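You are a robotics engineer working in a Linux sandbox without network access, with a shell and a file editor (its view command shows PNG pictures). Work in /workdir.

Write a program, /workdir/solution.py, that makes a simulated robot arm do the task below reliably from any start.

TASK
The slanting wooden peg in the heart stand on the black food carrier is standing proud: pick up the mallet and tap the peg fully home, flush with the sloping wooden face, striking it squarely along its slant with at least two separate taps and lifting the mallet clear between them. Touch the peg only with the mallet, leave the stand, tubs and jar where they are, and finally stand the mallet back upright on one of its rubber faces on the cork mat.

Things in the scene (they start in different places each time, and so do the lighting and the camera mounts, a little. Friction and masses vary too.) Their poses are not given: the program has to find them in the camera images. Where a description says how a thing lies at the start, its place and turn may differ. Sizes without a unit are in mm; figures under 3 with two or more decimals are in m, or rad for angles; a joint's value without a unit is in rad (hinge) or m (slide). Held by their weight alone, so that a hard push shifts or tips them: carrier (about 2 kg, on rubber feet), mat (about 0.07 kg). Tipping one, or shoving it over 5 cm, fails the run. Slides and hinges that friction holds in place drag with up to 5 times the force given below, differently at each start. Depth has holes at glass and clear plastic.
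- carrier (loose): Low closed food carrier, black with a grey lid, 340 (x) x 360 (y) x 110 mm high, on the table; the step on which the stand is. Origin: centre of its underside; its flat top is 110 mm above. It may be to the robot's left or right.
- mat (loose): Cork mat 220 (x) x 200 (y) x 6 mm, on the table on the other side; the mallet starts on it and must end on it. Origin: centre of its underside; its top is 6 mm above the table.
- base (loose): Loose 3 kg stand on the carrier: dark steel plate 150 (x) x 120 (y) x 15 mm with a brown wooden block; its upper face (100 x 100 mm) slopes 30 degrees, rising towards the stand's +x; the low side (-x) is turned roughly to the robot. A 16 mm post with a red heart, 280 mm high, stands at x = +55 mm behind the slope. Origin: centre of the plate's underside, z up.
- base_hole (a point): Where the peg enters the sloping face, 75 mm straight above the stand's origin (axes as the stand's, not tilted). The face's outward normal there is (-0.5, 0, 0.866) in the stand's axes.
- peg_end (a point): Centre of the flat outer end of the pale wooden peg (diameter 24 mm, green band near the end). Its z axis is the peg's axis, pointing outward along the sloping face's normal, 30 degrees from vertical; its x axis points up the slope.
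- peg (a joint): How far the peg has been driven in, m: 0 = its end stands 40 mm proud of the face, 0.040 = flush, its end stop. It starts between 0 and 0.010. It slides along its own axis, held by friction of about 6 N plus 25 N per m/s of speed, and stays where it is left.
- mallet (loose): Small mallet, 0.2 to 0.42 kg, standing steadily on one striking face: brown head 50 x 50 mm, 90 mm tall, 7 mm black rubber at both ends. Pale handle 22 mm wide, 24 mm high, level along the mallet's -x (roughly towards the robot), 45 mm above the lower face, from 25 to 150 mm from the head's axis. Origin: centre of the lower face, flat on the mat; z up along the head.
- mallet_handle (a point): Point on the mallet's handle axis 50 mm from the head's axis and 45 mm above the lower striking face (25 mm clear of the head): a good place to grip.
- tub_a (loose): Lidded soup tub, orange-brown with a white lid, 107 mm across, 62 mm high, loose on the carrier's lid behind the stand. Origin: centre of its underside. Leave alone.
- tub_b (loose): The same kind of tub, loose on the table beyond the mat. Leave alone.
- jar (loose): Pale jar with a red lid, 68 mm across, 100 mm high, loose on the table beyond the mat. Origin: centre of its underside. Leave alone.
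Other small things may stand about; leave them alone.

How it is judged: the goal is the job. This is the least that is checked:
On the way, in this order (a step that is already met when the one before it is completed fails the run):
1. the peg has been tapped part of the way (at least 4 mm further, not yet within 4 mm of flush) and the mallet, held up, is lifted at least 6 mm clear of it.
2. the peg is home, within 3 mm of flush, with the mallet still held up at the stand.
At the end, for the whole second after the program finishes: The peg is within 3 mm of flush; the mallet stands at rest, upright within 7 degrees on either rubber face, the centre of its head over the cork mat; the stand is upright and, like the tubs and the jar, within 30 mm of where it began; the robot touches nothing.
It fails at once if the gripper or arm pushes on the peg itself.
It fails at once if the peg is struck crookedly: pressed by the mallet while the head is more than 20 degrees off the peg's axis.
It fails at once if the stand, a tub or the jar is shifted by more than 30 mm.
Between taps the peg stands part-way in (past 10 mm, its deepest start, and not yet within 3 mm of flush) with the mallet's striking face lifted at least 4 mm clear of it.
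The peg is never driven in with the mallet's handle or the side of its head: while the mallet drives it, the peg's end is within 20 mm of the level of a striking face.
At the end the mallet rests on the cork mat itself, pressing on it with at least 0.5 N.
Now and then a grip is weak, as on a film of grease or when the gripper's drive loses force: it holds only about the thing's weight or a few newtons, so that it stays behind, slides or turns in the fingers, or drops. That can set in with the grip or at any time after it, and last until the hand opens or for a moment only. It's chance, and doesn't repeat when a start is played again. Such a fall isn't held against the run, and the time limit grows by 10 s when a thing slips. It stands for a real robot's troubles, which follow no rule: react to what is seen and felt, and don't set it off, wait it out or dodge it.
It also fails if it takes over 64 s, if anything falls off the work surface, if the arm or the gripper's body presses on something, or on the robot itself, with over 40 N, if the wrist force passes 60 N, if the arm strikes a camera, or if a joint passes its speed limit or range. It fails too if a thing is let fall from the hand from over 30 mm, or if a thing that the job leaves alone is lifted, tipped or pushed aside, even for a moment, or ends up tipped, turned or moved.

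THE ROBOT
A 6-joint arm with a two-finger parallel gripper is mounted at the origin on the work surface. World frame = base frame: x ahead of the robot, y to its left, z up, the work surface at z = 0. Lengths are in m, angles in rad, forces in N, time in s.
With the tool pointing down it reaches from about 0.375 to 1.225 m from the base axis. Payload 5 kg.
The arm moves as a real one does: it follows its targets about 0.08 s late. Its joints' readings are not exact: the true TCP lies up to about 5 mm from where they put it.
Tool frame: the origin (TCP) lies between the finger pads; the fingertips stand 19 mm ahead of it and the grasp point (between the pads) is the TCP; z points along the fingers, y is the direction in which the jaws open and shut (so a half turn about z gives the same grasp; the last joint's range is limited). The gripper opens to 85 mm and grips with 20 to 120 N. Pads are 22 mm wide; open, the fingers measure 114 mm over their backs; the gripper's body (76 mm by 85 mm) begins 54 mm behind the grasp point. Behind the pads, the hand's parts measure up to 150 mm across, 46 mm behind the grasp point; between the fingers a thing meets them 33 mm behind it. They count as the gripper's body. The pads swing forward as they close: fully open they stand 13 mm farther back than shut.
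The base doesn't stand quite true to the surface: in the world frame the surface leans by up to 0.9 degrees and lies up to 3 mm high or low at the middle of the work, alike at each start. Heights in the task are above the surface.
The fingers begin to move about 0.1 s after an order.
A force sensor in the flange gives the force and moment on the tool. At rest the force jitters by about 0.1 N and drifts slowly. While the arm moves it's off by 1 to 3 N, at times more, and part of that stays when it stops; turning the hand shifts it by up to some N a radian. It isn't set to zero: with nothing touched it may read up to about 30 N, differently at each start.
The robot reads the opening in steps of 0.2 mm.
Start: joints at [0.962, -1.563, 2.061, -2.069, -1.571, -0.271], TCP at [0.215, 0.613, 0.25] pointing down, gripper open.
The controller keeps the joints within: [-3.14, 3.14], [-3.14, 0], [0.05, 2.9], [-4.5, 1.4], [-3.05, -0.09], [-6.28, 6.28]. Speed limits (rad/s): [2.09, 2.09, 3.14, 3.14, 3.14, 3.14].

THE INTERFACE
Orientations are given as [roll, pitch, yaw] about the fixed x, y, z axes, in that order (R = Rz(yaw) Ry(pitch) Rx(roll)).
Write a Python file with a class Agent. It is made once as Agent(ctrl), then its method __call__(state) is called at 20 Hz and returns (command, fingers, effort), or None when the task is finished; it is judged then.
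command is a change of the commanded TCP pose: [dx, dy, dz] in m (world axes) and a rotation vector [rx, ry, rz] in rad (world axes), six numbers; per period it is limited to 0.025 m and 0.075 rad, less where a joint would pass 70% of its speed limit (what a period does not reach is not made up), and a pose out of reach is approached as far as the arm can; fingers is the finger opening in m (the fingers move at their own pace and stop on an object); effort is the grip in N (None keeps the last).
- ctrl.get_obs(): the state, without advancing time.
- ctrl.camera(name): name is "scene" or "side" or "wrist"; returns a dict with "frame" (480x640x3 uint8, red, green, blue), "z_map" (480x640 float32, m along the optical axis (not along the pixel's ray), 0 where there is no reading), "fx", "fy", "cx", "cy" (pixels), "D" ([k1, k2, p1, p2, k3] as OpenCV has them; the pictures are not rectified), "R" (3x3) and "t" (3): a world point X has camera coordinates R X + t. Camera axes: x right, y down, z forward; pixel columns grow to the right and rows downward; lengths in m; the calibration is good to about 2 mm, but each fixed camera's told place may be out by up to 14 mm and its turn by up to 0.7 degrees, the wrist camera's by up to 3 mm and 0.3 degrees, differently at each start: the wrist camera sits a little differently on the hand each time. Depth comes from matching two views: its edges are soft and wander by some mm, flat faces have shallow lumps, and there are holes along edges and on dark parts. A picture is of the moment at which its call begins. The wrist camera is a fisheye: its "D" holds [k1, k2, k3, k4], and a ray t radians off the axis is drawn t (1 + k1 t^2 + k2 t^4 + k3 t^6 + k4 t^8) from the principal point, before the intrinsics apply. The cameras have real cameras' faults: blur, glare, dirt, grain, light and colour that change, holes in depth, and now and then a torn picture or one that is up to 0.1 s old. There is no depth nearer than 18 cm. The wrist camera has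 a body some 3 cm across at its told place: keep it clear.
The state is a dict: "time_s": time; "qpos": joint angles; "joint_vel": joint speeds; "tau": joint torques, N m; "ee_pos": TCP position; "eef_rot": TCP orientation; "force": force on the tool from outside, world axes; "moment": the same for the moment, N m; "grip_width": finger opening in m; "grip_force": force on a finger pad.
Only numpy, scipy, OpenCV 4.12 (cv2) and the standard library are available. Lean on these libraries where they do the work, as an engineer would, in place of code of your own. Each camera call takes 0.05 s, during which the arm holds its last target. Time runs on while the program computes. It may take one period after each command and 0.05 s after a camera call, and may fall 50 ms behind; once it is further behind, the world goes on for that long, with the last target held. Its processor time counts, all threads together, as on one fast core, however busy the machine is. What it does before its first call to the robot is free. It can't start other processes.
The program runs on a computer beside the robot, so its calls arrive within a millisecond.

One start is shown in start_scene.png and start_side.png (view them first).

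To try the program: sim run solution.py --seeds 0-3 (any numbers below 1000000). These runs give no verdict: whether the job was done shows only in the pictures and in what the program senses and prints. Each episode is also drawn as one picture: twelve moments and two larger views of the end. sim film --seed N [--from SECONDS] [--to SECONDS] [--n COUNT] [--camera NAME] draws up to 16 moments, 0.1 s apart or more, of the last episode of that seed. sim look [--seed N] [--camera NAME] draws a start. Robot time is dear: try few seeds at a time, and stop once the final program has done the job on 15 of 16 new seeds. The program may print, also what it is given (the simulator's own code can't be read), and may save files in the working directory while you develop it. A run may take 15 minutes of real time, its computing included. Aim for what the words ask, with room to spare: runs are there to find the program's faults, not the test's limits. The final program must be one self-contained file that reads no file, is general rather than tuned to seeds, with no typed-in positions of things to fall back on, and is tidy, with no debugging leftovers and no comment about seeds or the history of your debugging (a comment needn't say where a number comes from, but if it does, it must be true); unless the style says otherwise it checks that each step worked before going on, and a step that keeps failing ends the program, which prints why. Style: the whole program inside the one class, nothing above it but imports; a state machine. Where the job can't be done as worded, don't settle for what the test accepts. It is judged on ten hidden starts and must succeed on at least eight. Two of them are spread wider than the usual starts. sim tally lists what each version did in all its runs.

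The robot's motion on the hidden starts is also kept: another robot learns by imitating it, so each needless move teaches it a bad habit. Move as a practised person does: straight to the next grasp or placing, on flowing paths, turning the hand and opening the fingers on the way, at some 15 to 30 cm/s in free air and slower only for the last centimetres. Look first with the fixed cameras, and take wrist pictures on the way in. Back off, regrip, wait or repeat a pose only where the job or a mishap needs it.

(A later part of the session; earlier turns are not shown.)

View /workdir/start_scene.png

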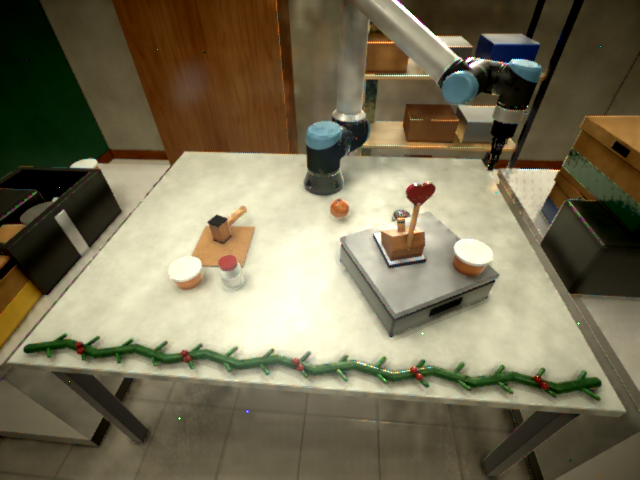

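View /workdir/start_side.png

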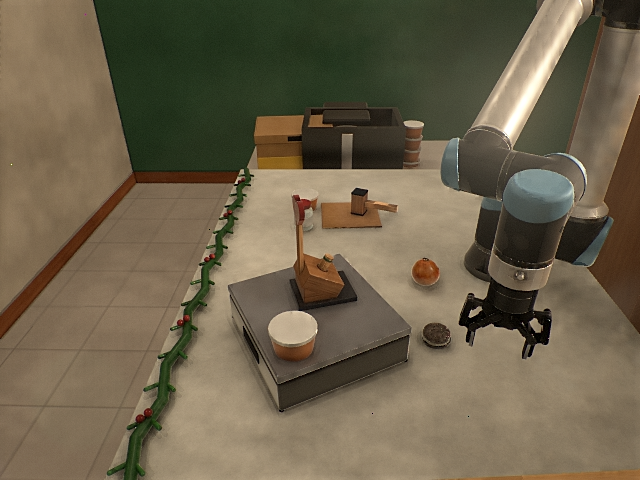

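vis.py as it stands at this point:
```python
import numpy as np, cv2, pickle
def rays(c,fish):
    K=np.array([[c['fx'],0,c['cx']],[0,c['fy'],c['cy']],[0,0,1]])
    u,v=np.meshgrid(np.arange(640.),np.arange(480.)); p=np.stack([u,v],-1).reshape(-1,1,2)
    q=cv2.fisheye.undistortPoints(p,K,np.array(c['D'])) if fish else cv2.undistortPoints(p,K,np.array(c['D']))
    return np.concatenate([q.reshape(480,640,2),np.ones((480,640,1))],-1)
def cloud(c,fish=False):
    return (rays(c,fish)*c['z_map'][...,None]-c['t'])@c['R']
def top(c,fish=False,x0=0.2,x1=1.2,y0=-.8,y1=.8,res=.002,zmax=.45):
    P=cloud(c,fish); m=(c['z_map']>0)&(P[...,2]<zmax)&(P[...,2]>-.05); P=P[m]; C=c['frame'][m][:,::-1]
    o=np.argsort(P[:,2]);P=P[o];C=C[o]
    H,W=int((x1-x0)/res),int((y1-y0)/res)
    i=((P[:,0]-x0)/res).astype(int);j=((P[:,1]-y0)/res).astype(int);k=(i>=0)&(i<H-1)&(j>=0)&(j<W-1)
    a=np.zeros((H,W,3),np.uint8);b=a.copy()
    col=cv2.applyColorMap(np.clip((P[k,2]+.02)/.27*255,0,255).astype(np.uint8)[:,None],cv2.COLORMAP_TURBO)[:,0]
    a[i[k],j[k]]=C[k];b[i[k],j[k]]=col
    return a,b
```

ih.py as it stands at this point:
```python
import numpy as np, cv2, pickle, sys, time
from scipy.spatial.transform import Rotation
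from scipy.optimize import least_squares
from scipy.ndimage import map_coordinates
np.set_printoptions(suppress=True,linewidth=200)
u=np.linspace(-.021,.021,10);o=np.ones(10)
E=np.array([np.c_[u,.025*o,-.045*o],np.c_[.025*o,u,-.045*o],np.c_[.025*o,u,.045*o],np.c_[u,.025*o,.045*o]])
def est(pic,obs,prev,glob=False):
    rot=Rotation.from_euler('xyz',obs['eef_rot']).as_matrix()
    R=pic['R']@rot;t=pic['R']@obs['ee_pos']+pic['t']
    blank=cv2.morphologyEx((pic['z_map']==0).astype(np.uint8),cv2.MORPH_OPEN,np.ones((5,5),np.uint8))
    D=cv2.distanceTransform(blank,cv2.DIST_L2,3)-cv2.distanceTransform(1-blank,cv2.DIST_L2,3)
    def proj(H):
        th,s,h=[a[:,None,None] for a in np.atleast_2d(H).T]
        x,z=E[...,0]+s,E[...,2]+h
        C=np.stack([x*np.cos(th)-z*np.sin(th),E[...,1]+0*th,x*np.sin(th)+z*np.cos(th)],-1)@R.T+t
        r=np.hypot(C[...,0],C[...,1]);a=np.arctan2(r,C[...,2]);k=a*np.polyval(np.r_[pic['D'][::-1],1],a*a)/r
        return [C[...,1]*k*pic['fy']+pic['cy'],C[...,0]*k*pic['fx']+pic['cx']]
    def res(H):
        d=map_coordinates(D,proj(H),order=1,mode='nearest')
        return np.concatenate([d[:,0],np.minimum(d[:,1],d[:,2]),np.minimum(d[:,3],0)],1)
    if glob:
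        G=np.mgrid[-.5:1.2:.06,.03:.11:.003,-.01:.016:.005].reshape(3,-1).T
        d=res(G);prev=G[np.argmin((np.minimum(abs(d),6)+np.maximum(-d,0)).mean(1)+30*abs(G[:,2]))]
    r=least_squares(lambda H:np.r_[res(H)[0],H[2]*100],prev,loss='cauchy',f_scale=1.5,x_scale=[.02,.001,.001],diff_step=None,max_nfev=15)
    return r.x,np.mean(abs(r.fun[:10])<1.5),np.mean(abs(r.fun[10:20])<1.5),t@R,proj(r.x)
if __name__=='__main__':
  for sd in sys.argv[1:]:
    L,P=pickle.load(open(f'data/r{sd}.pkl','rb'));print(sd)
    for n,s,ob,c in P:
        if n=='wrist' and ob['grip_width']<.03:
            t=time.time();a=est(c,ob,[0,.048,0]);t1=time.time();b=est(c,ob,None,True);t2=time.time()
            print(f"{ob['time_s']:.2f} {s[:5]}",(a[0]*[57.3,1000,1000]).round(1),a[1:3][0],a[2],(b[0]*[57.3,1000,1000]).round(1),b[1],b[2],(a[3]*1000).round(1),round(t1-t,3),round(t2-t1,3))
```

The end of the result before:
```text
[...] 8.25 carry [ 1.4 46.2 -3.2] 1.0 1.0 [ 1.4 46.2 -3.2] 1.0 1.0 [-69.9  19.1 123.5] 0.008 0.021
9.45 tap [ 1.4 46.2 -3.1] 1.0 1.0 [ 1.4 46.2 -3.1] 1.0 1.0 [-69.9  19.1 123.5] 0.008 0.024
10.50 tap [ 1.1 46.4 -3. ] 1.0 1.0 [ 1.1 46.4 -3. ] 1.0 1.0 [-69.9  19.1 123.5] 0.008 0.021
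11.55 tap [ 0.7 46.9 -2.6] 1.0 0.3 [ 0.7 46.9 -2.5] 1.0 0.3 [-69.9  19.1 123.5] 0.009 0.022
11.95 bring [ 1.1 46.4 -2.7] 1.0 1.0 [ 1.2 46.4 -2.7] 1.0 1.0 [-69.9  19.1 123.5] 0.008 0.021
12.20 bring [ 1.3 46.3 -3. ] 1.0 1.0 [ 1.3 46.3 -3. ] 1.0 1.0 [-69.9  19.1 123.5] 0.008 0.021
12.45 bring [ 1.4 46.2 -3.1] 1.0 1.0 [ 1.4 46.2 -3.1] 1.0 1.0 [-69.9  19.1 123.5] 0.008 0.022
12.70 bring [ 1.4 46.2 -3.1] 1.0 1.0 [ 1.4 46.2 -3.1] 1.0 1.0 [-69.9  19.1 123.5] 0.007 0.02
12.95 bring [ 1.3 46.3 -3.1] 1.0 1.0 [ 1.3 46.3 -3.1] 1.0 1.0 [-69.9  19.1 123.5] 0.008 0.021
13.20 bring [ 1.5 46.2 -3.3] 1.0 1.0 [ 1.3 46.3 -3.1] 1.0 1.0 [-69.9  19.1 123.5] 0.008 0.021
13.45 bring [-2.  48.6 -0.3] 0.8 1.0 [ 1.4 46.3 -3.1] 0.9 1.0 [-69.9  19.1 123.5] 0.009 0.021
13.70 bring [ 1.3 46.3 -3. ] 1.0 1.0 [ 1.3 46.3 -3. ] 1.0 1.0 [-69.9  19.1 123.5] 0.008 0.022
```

```bash
cd /workdir; cat > crop.py <<'E'
from vis import *
import sys
R=[]
for a in sys.argv[1:]:
    sd,t=a.split(':');L,P=pickle.load(open(f'data/r{sd}.pkl','rb'))
    n,s,o,c=min([p for p in P if p[0]=='wrist'],key=lambda p:abs(p[2]['time_s']-float(t)))
    im=((c['frame'][...,::-1]/255.)**.6*255).astype(np.uint8)[110:350,270:510]
    im=cv2.resize(im,None,fx=2,fy=2).copy()
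    m=cv2.resize((c['z_map'][110:350,270:510]==0).astype(np.uint8),None,fx=2,fy=2,interpolation=0)
    cs,_=cv2.findContours(cv2.morphologyEx(m,cv2.MORPH_OPEN,np.ones((7,7))),cv2.RETR_LIST,1);cv2.drawContours(im,cs,-1,(0,255,0),1)
    cv2.putText(im,f"{sd} {o['time_s']:.2f} {s}",(10,30),0,1,(255,255,0),2);R.append(im)
while len(R)%4:R.append(R[0]*0)
cv2.imwrite('m.png',np.vstack([np.hstack(R[4*k:4*k+4]) for k in range(len(R)//4)]))
E
python3 crop.py 2:8.7 2:9.75 2:10.8 2:11.4 3:10.3 3:11.35 0:8.6 0:5.7 7:4.5 7:8.4 4:9.45 6:10.3
```

View /workdir/m.png

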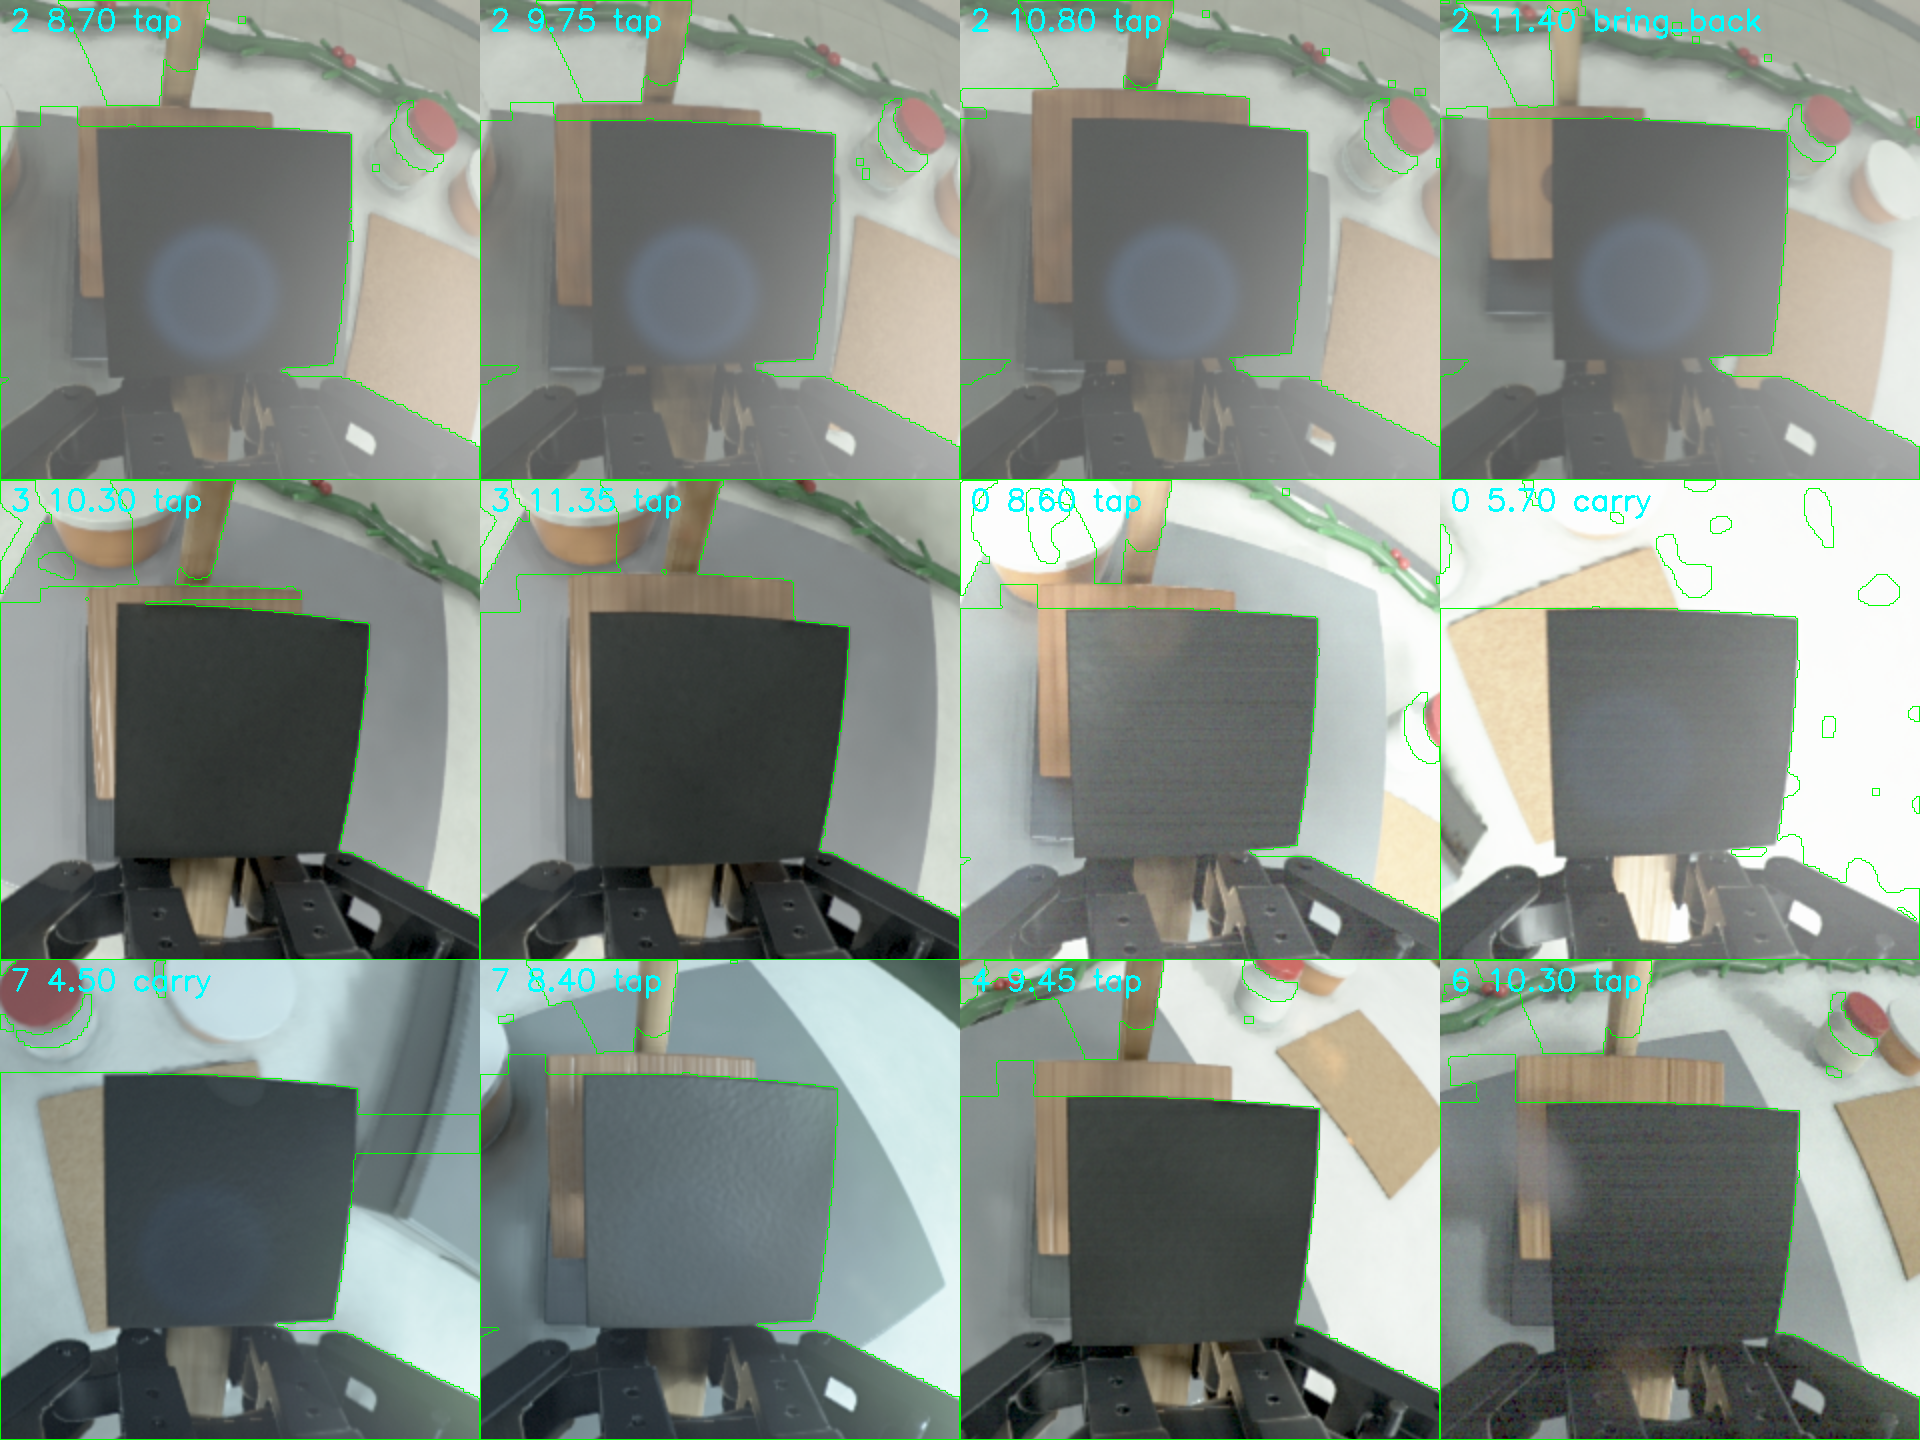

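```bash
cd /workdir; cat > ih.py <<'E'
import numpy as np, cv2, pickle, sys, time
from scipy.spatial.transform import Rotation
from scipy.optimize import least_squares
from scipy.ndimage import map_coordinates
np.set_printoptions(suppress=True,linewidth=200)
u=np.linspace(-.022,.022,12);o=np.ones(12)
E=np.array([np.c_[u,.025*o,-.045*o],np.c_[.025*o,u,-.045*o],np.c_[.025*o,u,.045*o],np.c_[u,.025*o,.045*o],np.c_[-.025*o,u*.2+.019,-.045*o]])
def est(pic,R,t,prev,glob=False):
    blank=cv2.morphologyEx((pic['z_map']==0).astype(np.uint8),cv2.MORPH_OPEN,np.ones((5,5),np.uint8))
    D=cv2.distanceTransform(blank,cv2.DIST_L2,3)-cv2.distanceTransform(1-blank,cv2.DIST_L2,3)
    D=cv2.GaussianBlur(D,(5,5),0)
    def proj(H):
        th,s,h,w=[a[:,None,None] for a in np.atleast_2d(H).T]
        x,z=E[...,0]+s,E[...,2]+h
        x,z=x*np.cos(th)-z*np.sin(th),x*np.sin(th)+z*np.cos(th)
        C=np.stack([x-w*E[...,1],E[...,1]+w*x,z],-1)@R.T+t
        r=np.hypot(C[...,0],C[...,1]);a=np.arctan2(r,C[...,2]);k=a*np.polyval(np.r_[pic['D'][::-1],1],a*a)/r
        return [C[...,1]*k*pic['fy']+pic['cy'],C[...,0]*k*pic['fx']+pic['cx']]
    def res(H):
        d=map_coordinates(D,proj(H),order=1,mode='nearest')
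        return np.concatenate([d[:,0],np.minimum(d[:,1],d[:,2]),np.minimum(d[:,3],0),d[:,4,::3]],1)
    if glob:
        G=np.mgrid[-.5:1.2:.06,.03:.11:.003,-.01:.016:.005,0:1].reshape(4,-1).T
        d=res(G);prev=G[np.argmin((np.minimum(abs(d),6)+np.maximum(-d,0)).mean(1)+30*abs(G[:,2]))]
    r=least_squares(lambda H:np.r_[res(H)[0],H[2]*100,H[3]*10],prev,loss='soft_l1',f_scale=.5,x_scale=[.02,.001,.001,.02],max_nfev=6) if 0 else None
    r=least_squares(lambda H:np.r_[res(H)[0],H[2]*100,H[3]*10],prev,loss='cauchy',f_scale=1.5,x_scale=[.02,.001,.001,.02],max_nfev=15)
    return r.x,np.mean(abs(r.fun[:12])<1.5).round(1),np.mean(abs(r.fun[12:24])<1.5).round(1)
if __name__=='__main__':
  for sd in sys.argv[1:]:
    L,P=pickle.load(open(f'data/r{sd}.pkl','rb'));print(sd)
    M=[(c['R']@Rotation.from_euler('xyz',ob['eef_rot']).as_matrix(),c['R']@ob['ee_pos']+c['t']) for n,s,ob,c in P if n=='wrist']
    R=np.median([m[0] for m in M],0);tt=np.median([m[1] for m in M],0)
    for n,s,ob,c in P[::2]:
        if n=='wrist' and ob['grip_width']<.03:
            a=est(c,R,tt,[0,.048,0,0]);b=est(c,R,tt,None,True)
            f=lambda a:(a[0]*[57.3,1000,1000,57.3]).round(1)
            print(f"{ob['time_s']:.2f} {s[:5]}",f(a),a[1],a[2],f(b),b[1],b[2])
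E
OMP_NUM_THREADS=1 python3 ih.py 2 3 0 7 4 1 6
```

```text
2
6.10 carry [ 0.7 48.9 -2.1 -1.4] 1.0 1.0 [ 0.3 49.3 -1.6 -1.4] 1.0 1.0
6.60 carry [-2.7 51.6  0.  -2. ] 0.9 1.0 [-2.7 51.7  0.  -2.1] 0.9 1.0
7.10 carry [ 0.9 49.  -1.3 -0.8] 0.9 1.0 [ 0.8 49.  -1.3 -0.8] 0.9 1.0
7.60 carry [ 0.3 49.3 -1.6 -1.4] 1.0 1.0 [ 0.3 49.4 -1.6 -1.4] 1.0 1.0
9.75 tap [ 1.6 49.3 -0.8  0.2] 1.0 1.0 [ 1.4 49.4 -0.7  0.2] 1.0 1.0
11.15 bring [ 4.9 47.6 -0.2  0.8] 1.0 1.0 [ 4.6 47.8 -0.1  0.7] 1.0 1.0
11.65 bring [ 4.7 47.7 -0.2  0.7] 1.0 0.8 [ 5.7 47.1 -0.4  1.1] 1.0 0.8
12.15 bring [ 4.6 47.7 -0.4  0.6] 1.0 1.0 [ 4.6 47.8 -0.3  0.7] 0.9 1.0
3
5.95 carry [ 3.2 57.7 -3.5  2.8] 0.8 0.5 [-3.8 51.9 -2.3 -0.6] 1.0 0.9
6.45 carry [ 1.1 48.3 -3.9  1.3] 1.0 1.0 [-3.9 51.8 -2.7 -1. ] 1.0 0.8
6.95 carry [ 0.4 48.8 -3.4  1.3] 1.0 1.0 [-3.7 51.9 -2.2 -0.5] 1.0 1.0
7.45 carry [ 1.  48.4 -3.7  1.3] 1.0 0.9 [-3.8 51.9 -2.3 -0.7] 1.0 0.9
7.95 carry [ 1.  48.3 -4.1  1.1] 1.0 0.9 [-3.6 52.  -0.8  0.5] 0.6 1.0
10.30 tap [ 2.2 47.5 -3.7  2. ] 1.0 0.9 [ 1.8 47.8 -3.7  1.8] 1.0 0.9
11.70 bring [-1.1 48.9 -4.1 -0.1] 1.0 1.0 [-1.1 48.9 -4.1 -0.1] 1.0 1.0
12.20 bring [-2.4 49.9 -3.4 -0.5] 1.0 1.0 [-2.4 49.9 -3.4 -0.5] 1.0 1.0
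12.70 bring [-1.6 49.3 -3.6 -0.2] 0.9 1.0 [-2.3 49.9 -3.2 -0.3] 0.9 1.0
13.20 bring [-0.9 48.8 -3.8  0.1] 0.9 1.0 [-0.8 48.7 -3.9  0.2] 0.9 1.0
0
5.95 carry [ 1.1 48.1 -4.  -1. ] 0.8 1.0 [ 0.9 48.2 -3.9 -1. ] 0.8 1.0
6.45 carry [ 0.8 48.3 -3.8 -1. ] 1.0 1.0 [ 0.8 48.3 -3.8 -1. ] 1.0 1.0
6.95 carry [ 1.2 48.  -3.9 -0.9] 1.0 1.0 [ 1.2 48.  -3.9 -0.9] 1.0 1.0
7.45 carry [ 0.9 48.2 -3.8 -1. ] 1.0 1.0 [ 0.9 48.2 -3.8 -1. ] 1.0 1.0
9.65 tap [ 0.8 48.3 -3.8 -1. ] 1.0 1.0 [ 0.8 48.3 -3.8 -1. ] 1.0 1.0
11.05 bring [ 0.6 48.4 -3.7 -1. ] 1.0 1.0 [ 0.7 48.4 -3.7 -1. ] 1.0 1.0
11.55 bring [ 0.  48.9 -3.5 -1.1] 1.0 1.0 [-0.1 49.  -3.4 -1.1] 1.0 1.0
12.05 bring [ 0.4 48.6 -3.8 -1.2] 1.0 1.0 [ 0.4 48.6 -3.8 -1.2] 1.0 1.0
7
4.75 carry [ 0.9 50.8 -1.5 -0.1] 1.0 1.0 [-5.5 54.3 -0.2 -3.1] 1.0 0.6
5.25 carry [ 1.5 50.4 -1.6  0.2] 1.0 1.0 [-5.3 54.5 -0.  -2.9] 1.0 0.8
5.75 carry [ 1.  50.8 -1.6 -0.1] 1.0 1.0 [ 1.  50.8 -1.6 -0.1] 1.0 1.0
6.25 carry [ 0.5 51.1 -1.5 -0.4] 1.0 0.9 [-5.  54.9  0.8 -2.1] 1.0 0.9
8.40 tap [ 0.3 51.2 -1.3 -0.3] 1.0 1.0 [-5.5 54.4 -0.3 -3.1] 1.0 0.8
9.80 bring [ 0.2 51.3 -1.2 -0.3] 1.0 1.0 [-5.6 54.4 -0.1 -3.1] 1.0 0.8
10.30 bring [ 0.5 51.  -1.5 -0.3] 1.0 1.0 [-5.3 54.5 -0.5 -3.2] 1.0 0.8
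10.80 bring [ 0.2 51.2 -1.3 -0.4] 1.0 1.0 [-5.6 54.4 -0.  -3.1] 1.0 0.8
4
6.45 carry [ 1.  46.5 -2.9 -0.1] 0.9 1.0 [ 0.9 46.6 -2.8 -0.1] 0.9 1.0
6.95 carry [ 0.6 46.9 -2.7 -0.2] 0.9 1.0 [ 0.5 46.9 -2.6 -0.2] 0.9 1.0
7.45 carry [ 0.5 47.  -2.5 -0.2] 0.9 1.0 [ 0.6 46.9 -2.6 -0.2] 0.9 1.0
7.95 carry [ 0.3 47.1 -2.8 -0.4] 0.9 0.9 [ 0.3 47.1 -2.7 -0.5] 0.9 0.9
9.45 tap [ 0.8 46.7 -3.  -0.2] 0.9 1.0 [ 0.7 46.7 -2.9 -0.2] 0.9 1.0
11.55 tap [13.5 40.8 -2.   7. ] 1.0 0.2 [12.9 41.1 -1.9  6.8] 1.0 0.2
12.20 bring [ 0.9 46.6 -2.9 -0.2] 0.9 1.0 [ 0.8 46.6 -3.  -0.2] 0.9 1.0
12.70 bring [ 0.8 46.7 -2.9 -0.2] 0.9 1.0 [ 0.3 47.1 -2.5 -0.3] 0.9 1.0
13.20 bring [ 0.5 46.9 -2.7 -0.3] 0.9 1.0 [ 0.6 46.9 -2.8 -0.3] 0.9 1.0
13.70 bring [ 0.4 47.1 -2.6 -0.3] 0.9 1.0 [ 0.5 47.  -2.6 -0.3] 0.9 1.0
1
6.15 carry [ 1.3 49.1 -0.2  1. ] 1.0 0.9 [ 1.2 49.2 -0.1  1. ] 1.0 0.9
6.65 carry [ 1.3 49.1 -0.2  1.1] 0.9 1.0 [ 1.3 49.1 -0.2  1.1] 0.9 1.0
7.15 carry [ 1.4 49.  -0.3  1. ] 1.0 0.9 [ 1.1 49.2 -0.1  0.9] 1.0 0.9
7.65 carry [ 1.6 48.9 -0.   1.2] 1.0 0.9 [ 1.4 49.   0.2  1.2] 1.0 0.9
9.05 tap [ 1.6 48.7 -0.7  0.9] 1.0 1.0 [ 1.8 48.6 -0.8  0.9] 1.0 1.0
11.15 tap [-12.3  58.2   3.   -5.5] 1.0 0.2 [-1.6 50.6  0.2 -0.5] 1.0 0.3
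11.75 bring [ 1.4 48.9 -0.3  1. ] 1.0 0.9 [ 1.1 49.2 -0.1  0.9] 1.0 0.9
12.25 bring [ 1.8 48.7 -0.3  1.1] 1.0 1.0 [ 1.5 48.9 -0.2  1. ] 1.0 1.0
12.75 bring [ 1.8 48.7 -0.3  1.1] 1.0 1.0 [ 1.7 48.8 -0.2  1.1] 1.0 1.0
6
6.30 carry [-1.  47.2 -1.6 -0.4] 0.8 1.0 [ 0.7 45.8 -4.1 -0.9] 0.9 1.0
6.80 carry [-1.  47.2 -1.9 -0.6] 0.8 1.0 [ 0.8 45.8 -4.1 -0.8] 1.0 1.0
7.30 carry [-1.1 47.2 -3.5 -1.5] 1.0 1.0 [ 0.7 45.8 -4.2 -0.9] 1.0 1.0
7.80 carry [-1.  47.2 -2.  -0.6] 0.8 1.0 [ 1.1 45.5 -4.4 -0.8] 1.0 1.0
9.25 tap [-1.1 47.2 -3.6 -1.5] 0.9 1.0 [ 0.7 45.9 -4.1 -0.9] 0.9 1.0
11.35 tap [10.1 41.2 -3.1  4.9] 1.0 0.2 [ 4.4 43.9 -3.7  1.6] 1.0 0.3
11.95 bring [-1.  47.2 -3.5 -1.4] 0.9 1.0 [ 0.9 45.7 -4.3 -0.8] 0.9 1.0
12.45 bring [ 1.1 45.5 -4.5 -0.9] 0.9 1.0 [ 0.8 45.7 -4.3 -0.9] 0.9 1.0
12.95 bring [-1.  47.2 -3.7 -1.5] 0.9 1.0 [ 1.1 45.5 -4.5 -0.9] 0.9 1.0
13.45 bring [-1.  47.2 -3.8 -1.6] 0.9 1.0 [ 0.9 45.6 -4.5 -0.9] 0.9 1.0
```

```bash
cd /workdir; cat > ih.py <<'E'
import numpy as np, cv2, pickle, sys, time
from scipy.spatial.transform import Rotation
from scipy.optimize import least_squares
from scipy.ndimage import map_coordinates
np.set_printoptions(suppress=True,linewidth=200)
def rim(n,z):
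    u=np.linspace(-.022,.022,n);o=np.full(n,.025);z=np.full(n,z)
    return np.array([np.c_[u,o,z],np.c_[o,-u,z],np.c_[-u,-o,z],np.c_[-o,u,z]])
def proj(pic,R,t,E,H):
    th,s,h,w,y=[a[:,None,None] for a in np.atleast_2d(H).T]
    x,z=E[...,0]+s,E[...,2]+h
    x,z=x*np.cos(th)-z*np.sin(th),x*np.sin(th)+z*np.cos(th)
    C=np.stack([x-w*E[...,1],E[...,1]+w*x+y,z],-1)@R.T+t
    r=np.hypot(C[...,0],C[...,1]);a=np.arctan2(r,C[...,2]);k=a*np.polyval(np.r_[pic['D'][::-1],1],a*a)/r
    return np.stack([C[...,0]*k*pic['fx']+pic['cx'],C[...,1]*k*pic['fy']+pic['cy']],-1)
def est(pic,R,t,H,glob=False):
    blank=cv2.morphologyEx((pic['z_map']==0).astype(np.uint8),cv2.MORPH_OPEN,np.ones((5,5),np.uint8))
    if glob:
        D=cv2.distanceTransform(blank,cv2.DIST_L2,3)-cv2.distanceTransform(1-blank,cv2.DIST_L2,3)
        G=np.mgrid[-.5:1.2:.06,.03:.11:.003,-.01:.016:.005,0:1,0:1].reshape(5,-1).T
        uv=proj(pic,R,t,np.vstack([rim(6,-.045),rim(6,.045)[:2]]),G)
        d=map_coordinates(D,[uv[...,1],uv[...,0]],order=0,mode='nearest')
        edge=np.c_[d[:,0],np.minimum(d[:,1],d[:,5])]
        H=G[np.argmin(np.minimum(abs(edge),6).mean(1)+np.maximum(-d,0).mean((1,2))*3+30*abs(G[:,2]))]
    img=np.dstack([np.sqrt(pic['frame'],dtype=np.float32),blank*np.float32(1)])
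    E=rim(36,-.045);mid=E.reshape(4,6,6,3).mean(2)
    for reach in (10,5):
        uv=proj(pic,R,t,E,H)[0];tan=np.gradient(uv,axis=1);n=np.stack([tan[...,1],-tan[...,0]],-1);n/=np.linalg.norm(n,axis=-1,keepdims=True)
        k=np.arange(-reach-1,reach+1.1,.5)
        grid=(uv[:,:,None]+n[:,:,None]*k[:,None]).reshape(144,len(k),2).astype(np.float32)
        prof=cv2.remap(img,grid,None,cv2.INTER_LINEAR).reshape(24,6,len(k),4).mean(1)
        step=np.linalg.norm(prof[:,4:]-prof[:,:-4],axis=-1)
        off=k[2:-2][step.argmax(1)];ok=step.max(1)>.7
        n=n.reshape(24,6,2).mean(1);want=proj(pic,R,t,mid,H).reshape(24,2)+n*off[:,None]
        r=least_squares(lambda H:np.r_[((proj(pic,R,t,mid,H).reshape(24,2)-want)*n).sum(1)*ok,H[2]*50,H[3]*10,H[4]*200],H,loss='cauchy',f_scale=1,x_scale=[.02,.001,.001,.02,.001],max_nfev=8)
        H=r.x
    return H,((abs(r.fun[:24])<1)&ok).reshape(4,6).sum(1)
if __name__=='__main__':
  for sd in sys.argv[1:]:
    L,P=pickle.load(open(f'data/r{sd}.pkl','rb'));print(sd)
    M=[(c['R']@Rotation.from_euler('xyz',ob['eef_rot']).as_matrix(),c['R']@ob['ee_pos']+c['t']) for n,s,ob,c in P if n=='wrist']
    R=np.median([m[0] for m in M],0);tt=np.median([m[1] for m in M],0)
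    for i,(n,s,ob,c) in enumerate(P):
        if n=='wrist' and ob['grip_width']<.03 and (i%2 or s=='tap'):
            t=time.time();a=est(c,R,tt,np.array([0,.048,0,0,0]));t=time.time()-t;b=est(c,R,tt,None,True)
            f=lambda a:(a[0]*[57.3,1000,1000,57.3,1000]).round(1)
            print(f"{ob['time_s']:.2f} {s[:5]}",f(a),a[1],f(b),b[1],round(t,3))
E
OMP_NUM_THREADS=1 python3 ih.py 2 3 0 7 4 1 6
```

```text
2
5.85 carry [ 0.7 49.  -0.8 -1.8  1. ] [6 6 6 4] [ 0.5 49.1 -0.6 -1.9  1.1] [6 6 6 4] 0.013
6.35 carry [ 0.8 48.8 -0.7 -1.8  1. ] [6 6 6 3] [ 0.9 48.8 -0.9 -1.7  1. ] [6 6 6 4] 0.013
6.85 carry [ 0.6 49.  -0.7 -1.8  0.9] [6 6 6 2] [ 1.  48.7 -1.1 -1.8  1. ] [6 6 6 2] 0.011
7.35 carry [ 0.4 49.2 -0.6 -1.7  0.9] [6 6 6 3] [ 0.7 48.9 -0.9 -1.9  1. ] [6 6 6 2] 0.011
8.70 tap [-0.  49.5 -0.6 -1.9  1. ] [5 6 6 2] [ 7.5 46.7 -8.2 -1.5  0.7] [5 3 6 0] 0.011
9.75 tap [ 1.  49.6  0.9  0.1  0.9] [4 6 6 2] [ 2.  48.9  0.2  0.1  0.9] [4 6 6 2] 0.012
10.80 tap [ 4.5 47.8  0.7  0.1  0.9] [6 6 6 4] [ 4.1 48.1  1.  -0.   1. ] [6 6 6 4] 0.012
11.40 bring [ 4.  48.2  1.2  0.1  1. ] [6 5 6 4] [ 3.6 48.4  1.5  0.1  1. ] [6 5 6 4] 0.011
11.90 bring [ 4.2 48.   1.1  0.1  1. ] [6 6 6 3] [ 4.1 48.1  1.2  0.2  1. ] [6 6 6 3] 0.011
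12.40 bring [ 3.9 48.2  1.4  0.1  1.1] [6 6 6 6] [ 3.7 48.3  1.6  0.1  1.1] [6 6 6 5] 0.011
3
6.20 carry [ 1.3 48.  -2.2  1.2  1. ] [6 6 6 4] [-1.8 50.3  0.1  1.1  1. ] [5 6 6 3] 0.012
6.70 carry [ 0.6 48.6 -1.6  1.   1.1] [6 6 6 6] [ 1.4 47.9 -2.3  1.4  0.8] [6 6 6 5] 0.011
7.20 carry [ 1.6 47.8 -2.4  1.2  1. ] [6 6 6 5] [ 2.1 47.5 -2.9  1.4  0.8] [6 6 6 4] 0.013
7.70 carry [ 1.2 48.1 -2.2  1.2  1. ] [6 6 6 5] [-1.2 49.9 -0.5  1.1  1. ] [6 6 6 5] 0.012
9.25 tap [ 1.1 48.2 -2.3  1.2  0.8] [6 6 6 5] [ 1.1 48.1 -2.3  1.3  0.8] [6 6 6 6] 0.012
10.30 tap [ 1.3 48.  -2.3  1.3  0.7] [6 6 6 5] [-1.4 50.1 -0.5  1.2  0.8] [4 6 6 5] 0.013
11.35 tap [ 0.4 47.5 -3.   0.5  0.7] [6 6 6 5] [ 0.1 47.8 -2.7  0.4  0.7] [6 6 6 5] 0.011
11.95 bring [ 0.4 47.6 -2.8  0.4  0.9] [6 6 6 5] [ 0.4 47.6 -2.7  0.4  0.9] [6 6 6 5] 0.012
12.45 bring [ 0.6 47.4 -2.9  0.3  1. ] [6 6 6 5] [ 0.6 47.3 -2.8  0.2  1. ] [6 6 6 5] 0.011
12.95 bring [ 0.4 47.5 -2.7  0.3  0.9] [6 6 6 5] [ 0.5 47.5 -2.8  0.3  0.9] [6 6 6 5] 0.012
13.45 bring [ 0.  47.8 -2.5  0.2  0.9] [6 6 6 5] [ 0.3 47.6 -2.7  0.5  0.7] [6 6 6 5] 0.011
0
5.70 carry [ 1.1 48.1 -0.6 -1.   1.8] [6 6 6 5] [ 0.9 48.3 -0.4 -1.1  1.8] [6 6 6 4] 0.013
6.20 carry [ 1.  48.2 -0.5 -1.3  2. ] [6 6 6 6] [ 1.4 47.9 -0.9 -1.4  2. ] [6 6 6 6] 0.011
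6.70 carry [ 0.6 48.5 -0.3 -1.3  1.8] [6 6 4 6] [ 0.8 48.4 -0.4 -1.1  1.7] [6 6 5 6] 0.011
7.20 carry [ 0.8 48.4 -0.7 -1.2  1.7] [6 6 6 3] [ 1.1 48.2 -1.  -1.2  1.7] [6 6 6 3] 0.01
8.60 tap [ 0.5 48.6 -0.6 -1.1  1.7] [6 6 6 6] [ 0.7 48.5 -0.7 -1.1  1.6] [6 6 6 6] 0.01
9.65 tap [ 0.3 48.8 -0.3 -1.3  1.9] [6 6 5 5] [ 0.6 48.5 -0.7 -1.2  1.7] [6 6 5 5] 0.01
10.70 tap [ 0.2 48.8 -0.4 -1.3  1.8] [6 6 5 4] [ 64.4 124.9   4.7  -1.5  -3.5] [2 5 6 6] 0.011
11.30 bring [ 0.4 48.7 -0.4 -1.2  1.7] [6 6 6 6] [ 0.9 48.3 -0.8 -1.1  1.7] [6 6 6 6] 0.011
11.80 bring [ 1.1 48.1 -0.7 -1.   1.7] [6 6 6 5] [ 1.2 48.  -0.7 -1.2  1.9] [6 6 6 5] 0.01
12.30 bring [ 0.9 48.3 -0.3 -1.3  2. ] [6 6 6 5] [ 1.1 48.1 -0.4 -1.2  2. ] [6 6 6 4] 0.01
7
4.50 carry [ 0.8 50.8 -1.  -0.1 -0.1] [6 6 6 6] [ 0.8 50.7 -1.  -0.2  0. ] [6 6 6 6] 0.013
5.00 carry [ 0.9 50.6 -1.2 -0.1  0. ] [6 6 6 6] [ 1.3 50.4 -1.5 -0.1  0.1] [6 6 6 6] 0.013
5.50 carry [ 0.7 50.9 -1.2 -0.2  0. ] [6 6 6 6] [ 1.1 50.7 -1.5 -0.  -0.2] [6 6 6 6] 0.013
6.00 carry [ 1.3 50.4 -1.8  0.2 -0.4] [6 6 6 5] [ 1.6 50.2 -2.   0.1 -0.3] [6 6 6 5] 0.012
7.35 tap [ 1.1 50.6 -1.8  0.1 -0.4] [6 6 5 5] [ 0.4 51.2 -1.4  0.2 -0.4] [6 6 5 5] 0.013
8.40 tap [ 1.3 50.5 -2.   0.1 -0.4] [6 6 5 5] [ 0.9 50.8 -1.8  0.2 -0.5] [6 6 5 5] 0.012
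9.45 tap [ 1.3 50.4 -1.9 -0.2  0. ] [6 6 3 5] [23.1 53.1  5.3 -2.2 -0.1] [1 5 3 0] 0.015
10.05 bring [ 0.4 51.1 -1.3 -0.2 -0.2] [6 6 6 5] [-3.4 54.   1.1 -0.2 -0.2] [2 6 5 5] 0.014
10.55 bring [ 0.7 50.8 -1.  -0.3  0.1] [6 6 6 6] [ 0.7 50.8 -1.  -0.3  0.1] [6 6 6 6] 0.012
11.05 bring [ 0.1 51.2 -0.5 -0.1 -0. ] [5 6 6 6] [-2.2 52.9  0.8 -0.1 -0.1] [3 6 6 6] 0.011
4
6.20 carry [ 1.1 46.3 -1.2 -0.1  0.7] [6 6 6 5] [ 1.5 46.1 -1.5 -0.2  0.8] [6 6 6 6] 0.009
6.70 carry [ 1.2 46.2 -1.2 -0.1  0.7] [6 6 6 6] [ 1.5 46.  -1.3 -0.   0.7] [6 6 6 5] 0.009
7.20 carry [ 2.1 45.5 -2.1 -0.2  0.8] [6 6 6 6] [ 1.7 45.8 -1.8 -0.2  0.8] [6 6 6 6] 0.01
7.70 carry [ 1.4 46.1 -1.5  0.   0.5] [6 6 6 5] [ 1.3 46.1 -1.5  0.   0.5] [6 6 6 6] 0.01
8.25 carry [ 1.1 46.3 -1.5 -0.1  0.7] [6 6 6 6] [ 1.2 46.2 -1.4 -0.2  0.7] [6 6 6 6] 0.01
9.45 tap [ 1.  46.4 -1.4 -0.1  0.7] [6 6 6 5] [ 1.1 46.3 -1.5 -0.1  0.6] [6 6 6 6] 0.01
10.50 tap [ 1.6 45.9 -1.7 -0.1  0.7] [6 6 6 6] [ 1.  46.4 -1.5 -0.2  0.7] [6 6 6 6] 0.01
11.55 tap [ 0.8 46.5 -1.4 -0.2  0.7] [6 6 6 6] [ 0.8 46.5 -1.3 -0.2  0.6] [6 6 6 6] 0.01
11.95 bring [ 1.6 45.9 -1.8  0.1  0.5] [6 6 6 5] [ 1.8 45.7 -2.  -0.   0.5] [6 6 6 4] 0.011
12.45 bring [ 1.2 46.2 -1.5 -0.4  0.9] [6 6 5 6] [ 1.  46.4 -1.4 -0.2  0.7] [6 6 5 6] 0.01
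12.95 bring [ 1.7 45.9 -1.6 -0.1  0.9] [6 6 6 6] [ 1.9 45.7 -1.7  0.1  0.6] [6 6 6 5] 0.01
13.45 bring [ 1.2 46.2 -1.1 -0.1  0.9] [6 6 6 5] [ 1.3 46.2 -1.2  0.   0.8] [6 6 6 5] 0.009
1
5.90 carry [ 1.8 48.5 -1.8  1.3 -1.2] [6 6 6 6] [ 1.9 48.4 -2.   1.3 -1.2] [6 6 6 6] 0.009
6.40 carry [ 1.3 48.9 -1.5  1.3 -1.2] [6 6 6 6] [ 1.2 48.9 -1.4  1.4 -1.2] [6 6 6 6] 0.01
6.90 carry [ 1.7 48.6 -1.8  1.3 -1.2] [6 6 6 5] [ 1.8 48.5 -1.8  1.4 -1.3] [6 6 6 5] 0.009
7.40 carry [ 1.1 48.9 -1.3  1.3 -1.2] [6 6 6 6] [ 1.4 48.8 -1.5  1.4 -1.2] [6 6 6 5] 0.01
7.90 carry [ 1.  49.1 -1.2  1.2 -1.2] [6 6 6 6] [ 1.1 49.  -1.3  1.2 -1.2] [6 6 6 5] 0.01
9.05 tap [ 1.2 48.9 -1.4  1.3 -1.2] [6 6 6 6] [ 1.5 48.7 -1.6  1.2 -1.1] [6 6 6 5] 0.01
10.10 tap [ 1.5 48.7 -1.6  1.4 -1.3] [6 6 6 6] [ 1.3 48.8 -1.5  1.4 -1.3] [6 6 6 6] 0.012
11.15 tap [ 1.6 48.6 -1.8  1.2 -1.2] [6 6 6 6] [25.1 51.8  2.9 -0.3 -1.5] [2 6 5 0] 0.01
11.50 bring [ 0.9 49.1 -1.1  1.1 -1.1] [6 6 6 4] [ 1.1 49.  -1.3  1.1 -1.1] [6 6 6 5] 0.011
12.00 bring [ 1.6 48.7 -1.7  1.3 -1.2] [6 6 6 6] [ 1.6 48.7 -1.7  1.3 -1.2] [6 6 6 5] 0.01
12.50 bring [ 0.8 49.2 -1.3  1.4 -1.3] [5 6 6 6] [ 1.1 49.  -1.5  1.4 -1.3] [5 6 6 5] 0.011
13.00 bring [ 1.9 48.4 -1.9  1.1 -1.1] [6 6 6 5] [ 1.8 48.5 -1.8  1.2 -1.1] [6 6 6 6] 0.011
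6
6.05 carry [ 0.2 46.2 -0.5 -1.1  1.8] [6 6 6 4] [ 0.5 45.9 -0.7 -1.1  1.8] [6 6 6 3] 0.013
6.55 carry [ 0.8 45.7 -0.9 -1.1  1.8] [6 6 6 4] [ 0.9 45.6 -0.9 -1.2  1.9] [6 6 6 4] 0.011
7.05 carry [ 1.5 45.2 -1.7 -0.9  1.6] [6 6 6 4] [ 0.8 45.7 -1.1 -1.1  1.8] [6 6 6 5] 0.011
7.55 carry [ 1.3 45.2 -1.6 -0.7  1.3] [6 6 6 5] [ 1.7 45.  -1.8 -0.6  1.3] [6 6 5 5] 0.012
8.05 carry [ 0.6 45.9 -1.1 -1.   1.6] [6 6 6 4] [ 1.1 45.5 -1.3 -1.2  1.8] [5 6 6 3] 0.01
9.25 tap [ 1.5 45.2 -1.9 -0.8  1.5] [6 6 6 5] [ 0.9 45.6 -1.5 -0.9  1.6] [6 6 6 6] 0.012
10.30 tap [ 0.1 46.3 -0.8 -1.1  1.6] [6 6 6 5] [ 1.2 45.4 -1.6 -0.8  1.5] [6 6 6 4] 0.01
11.35 tap [ 0.9 45.6 -1.3 -0.9  1.6] [6 6 5 2] [ 1.2 45.4 -1.6 -1.   1.6] [6 6 5 3] 0.011
11.70 bring [ 1.2 45.4 -1.6 -0.8  1.5] [6 6 6 4] [ 2.3 44.6 -2.3 -1.2  1.8] [4 6 6 5] 0.011
12.20 bring [ 1.5 45.1 -1.7 -1.2  1.8] [6 6 5 6] [ 2.  44.8 -2.2 -1.1  1.7] [5 6 5 6] 0.01
12.70 bring [ 1.5 45.2 -1.7 -1.2  1.9] [6 6 6 4] [ 2.4 44.6 -2.  -1.2  2. ] [5 6 6 5] 0.011
13.20 bring [ 1.2 45.5 -1.2 -1.   1.9] [6 6 6 4] [ 1.2 45.5 -1.1 -0.9  1.8] [6 6 6 4] 0.011
```

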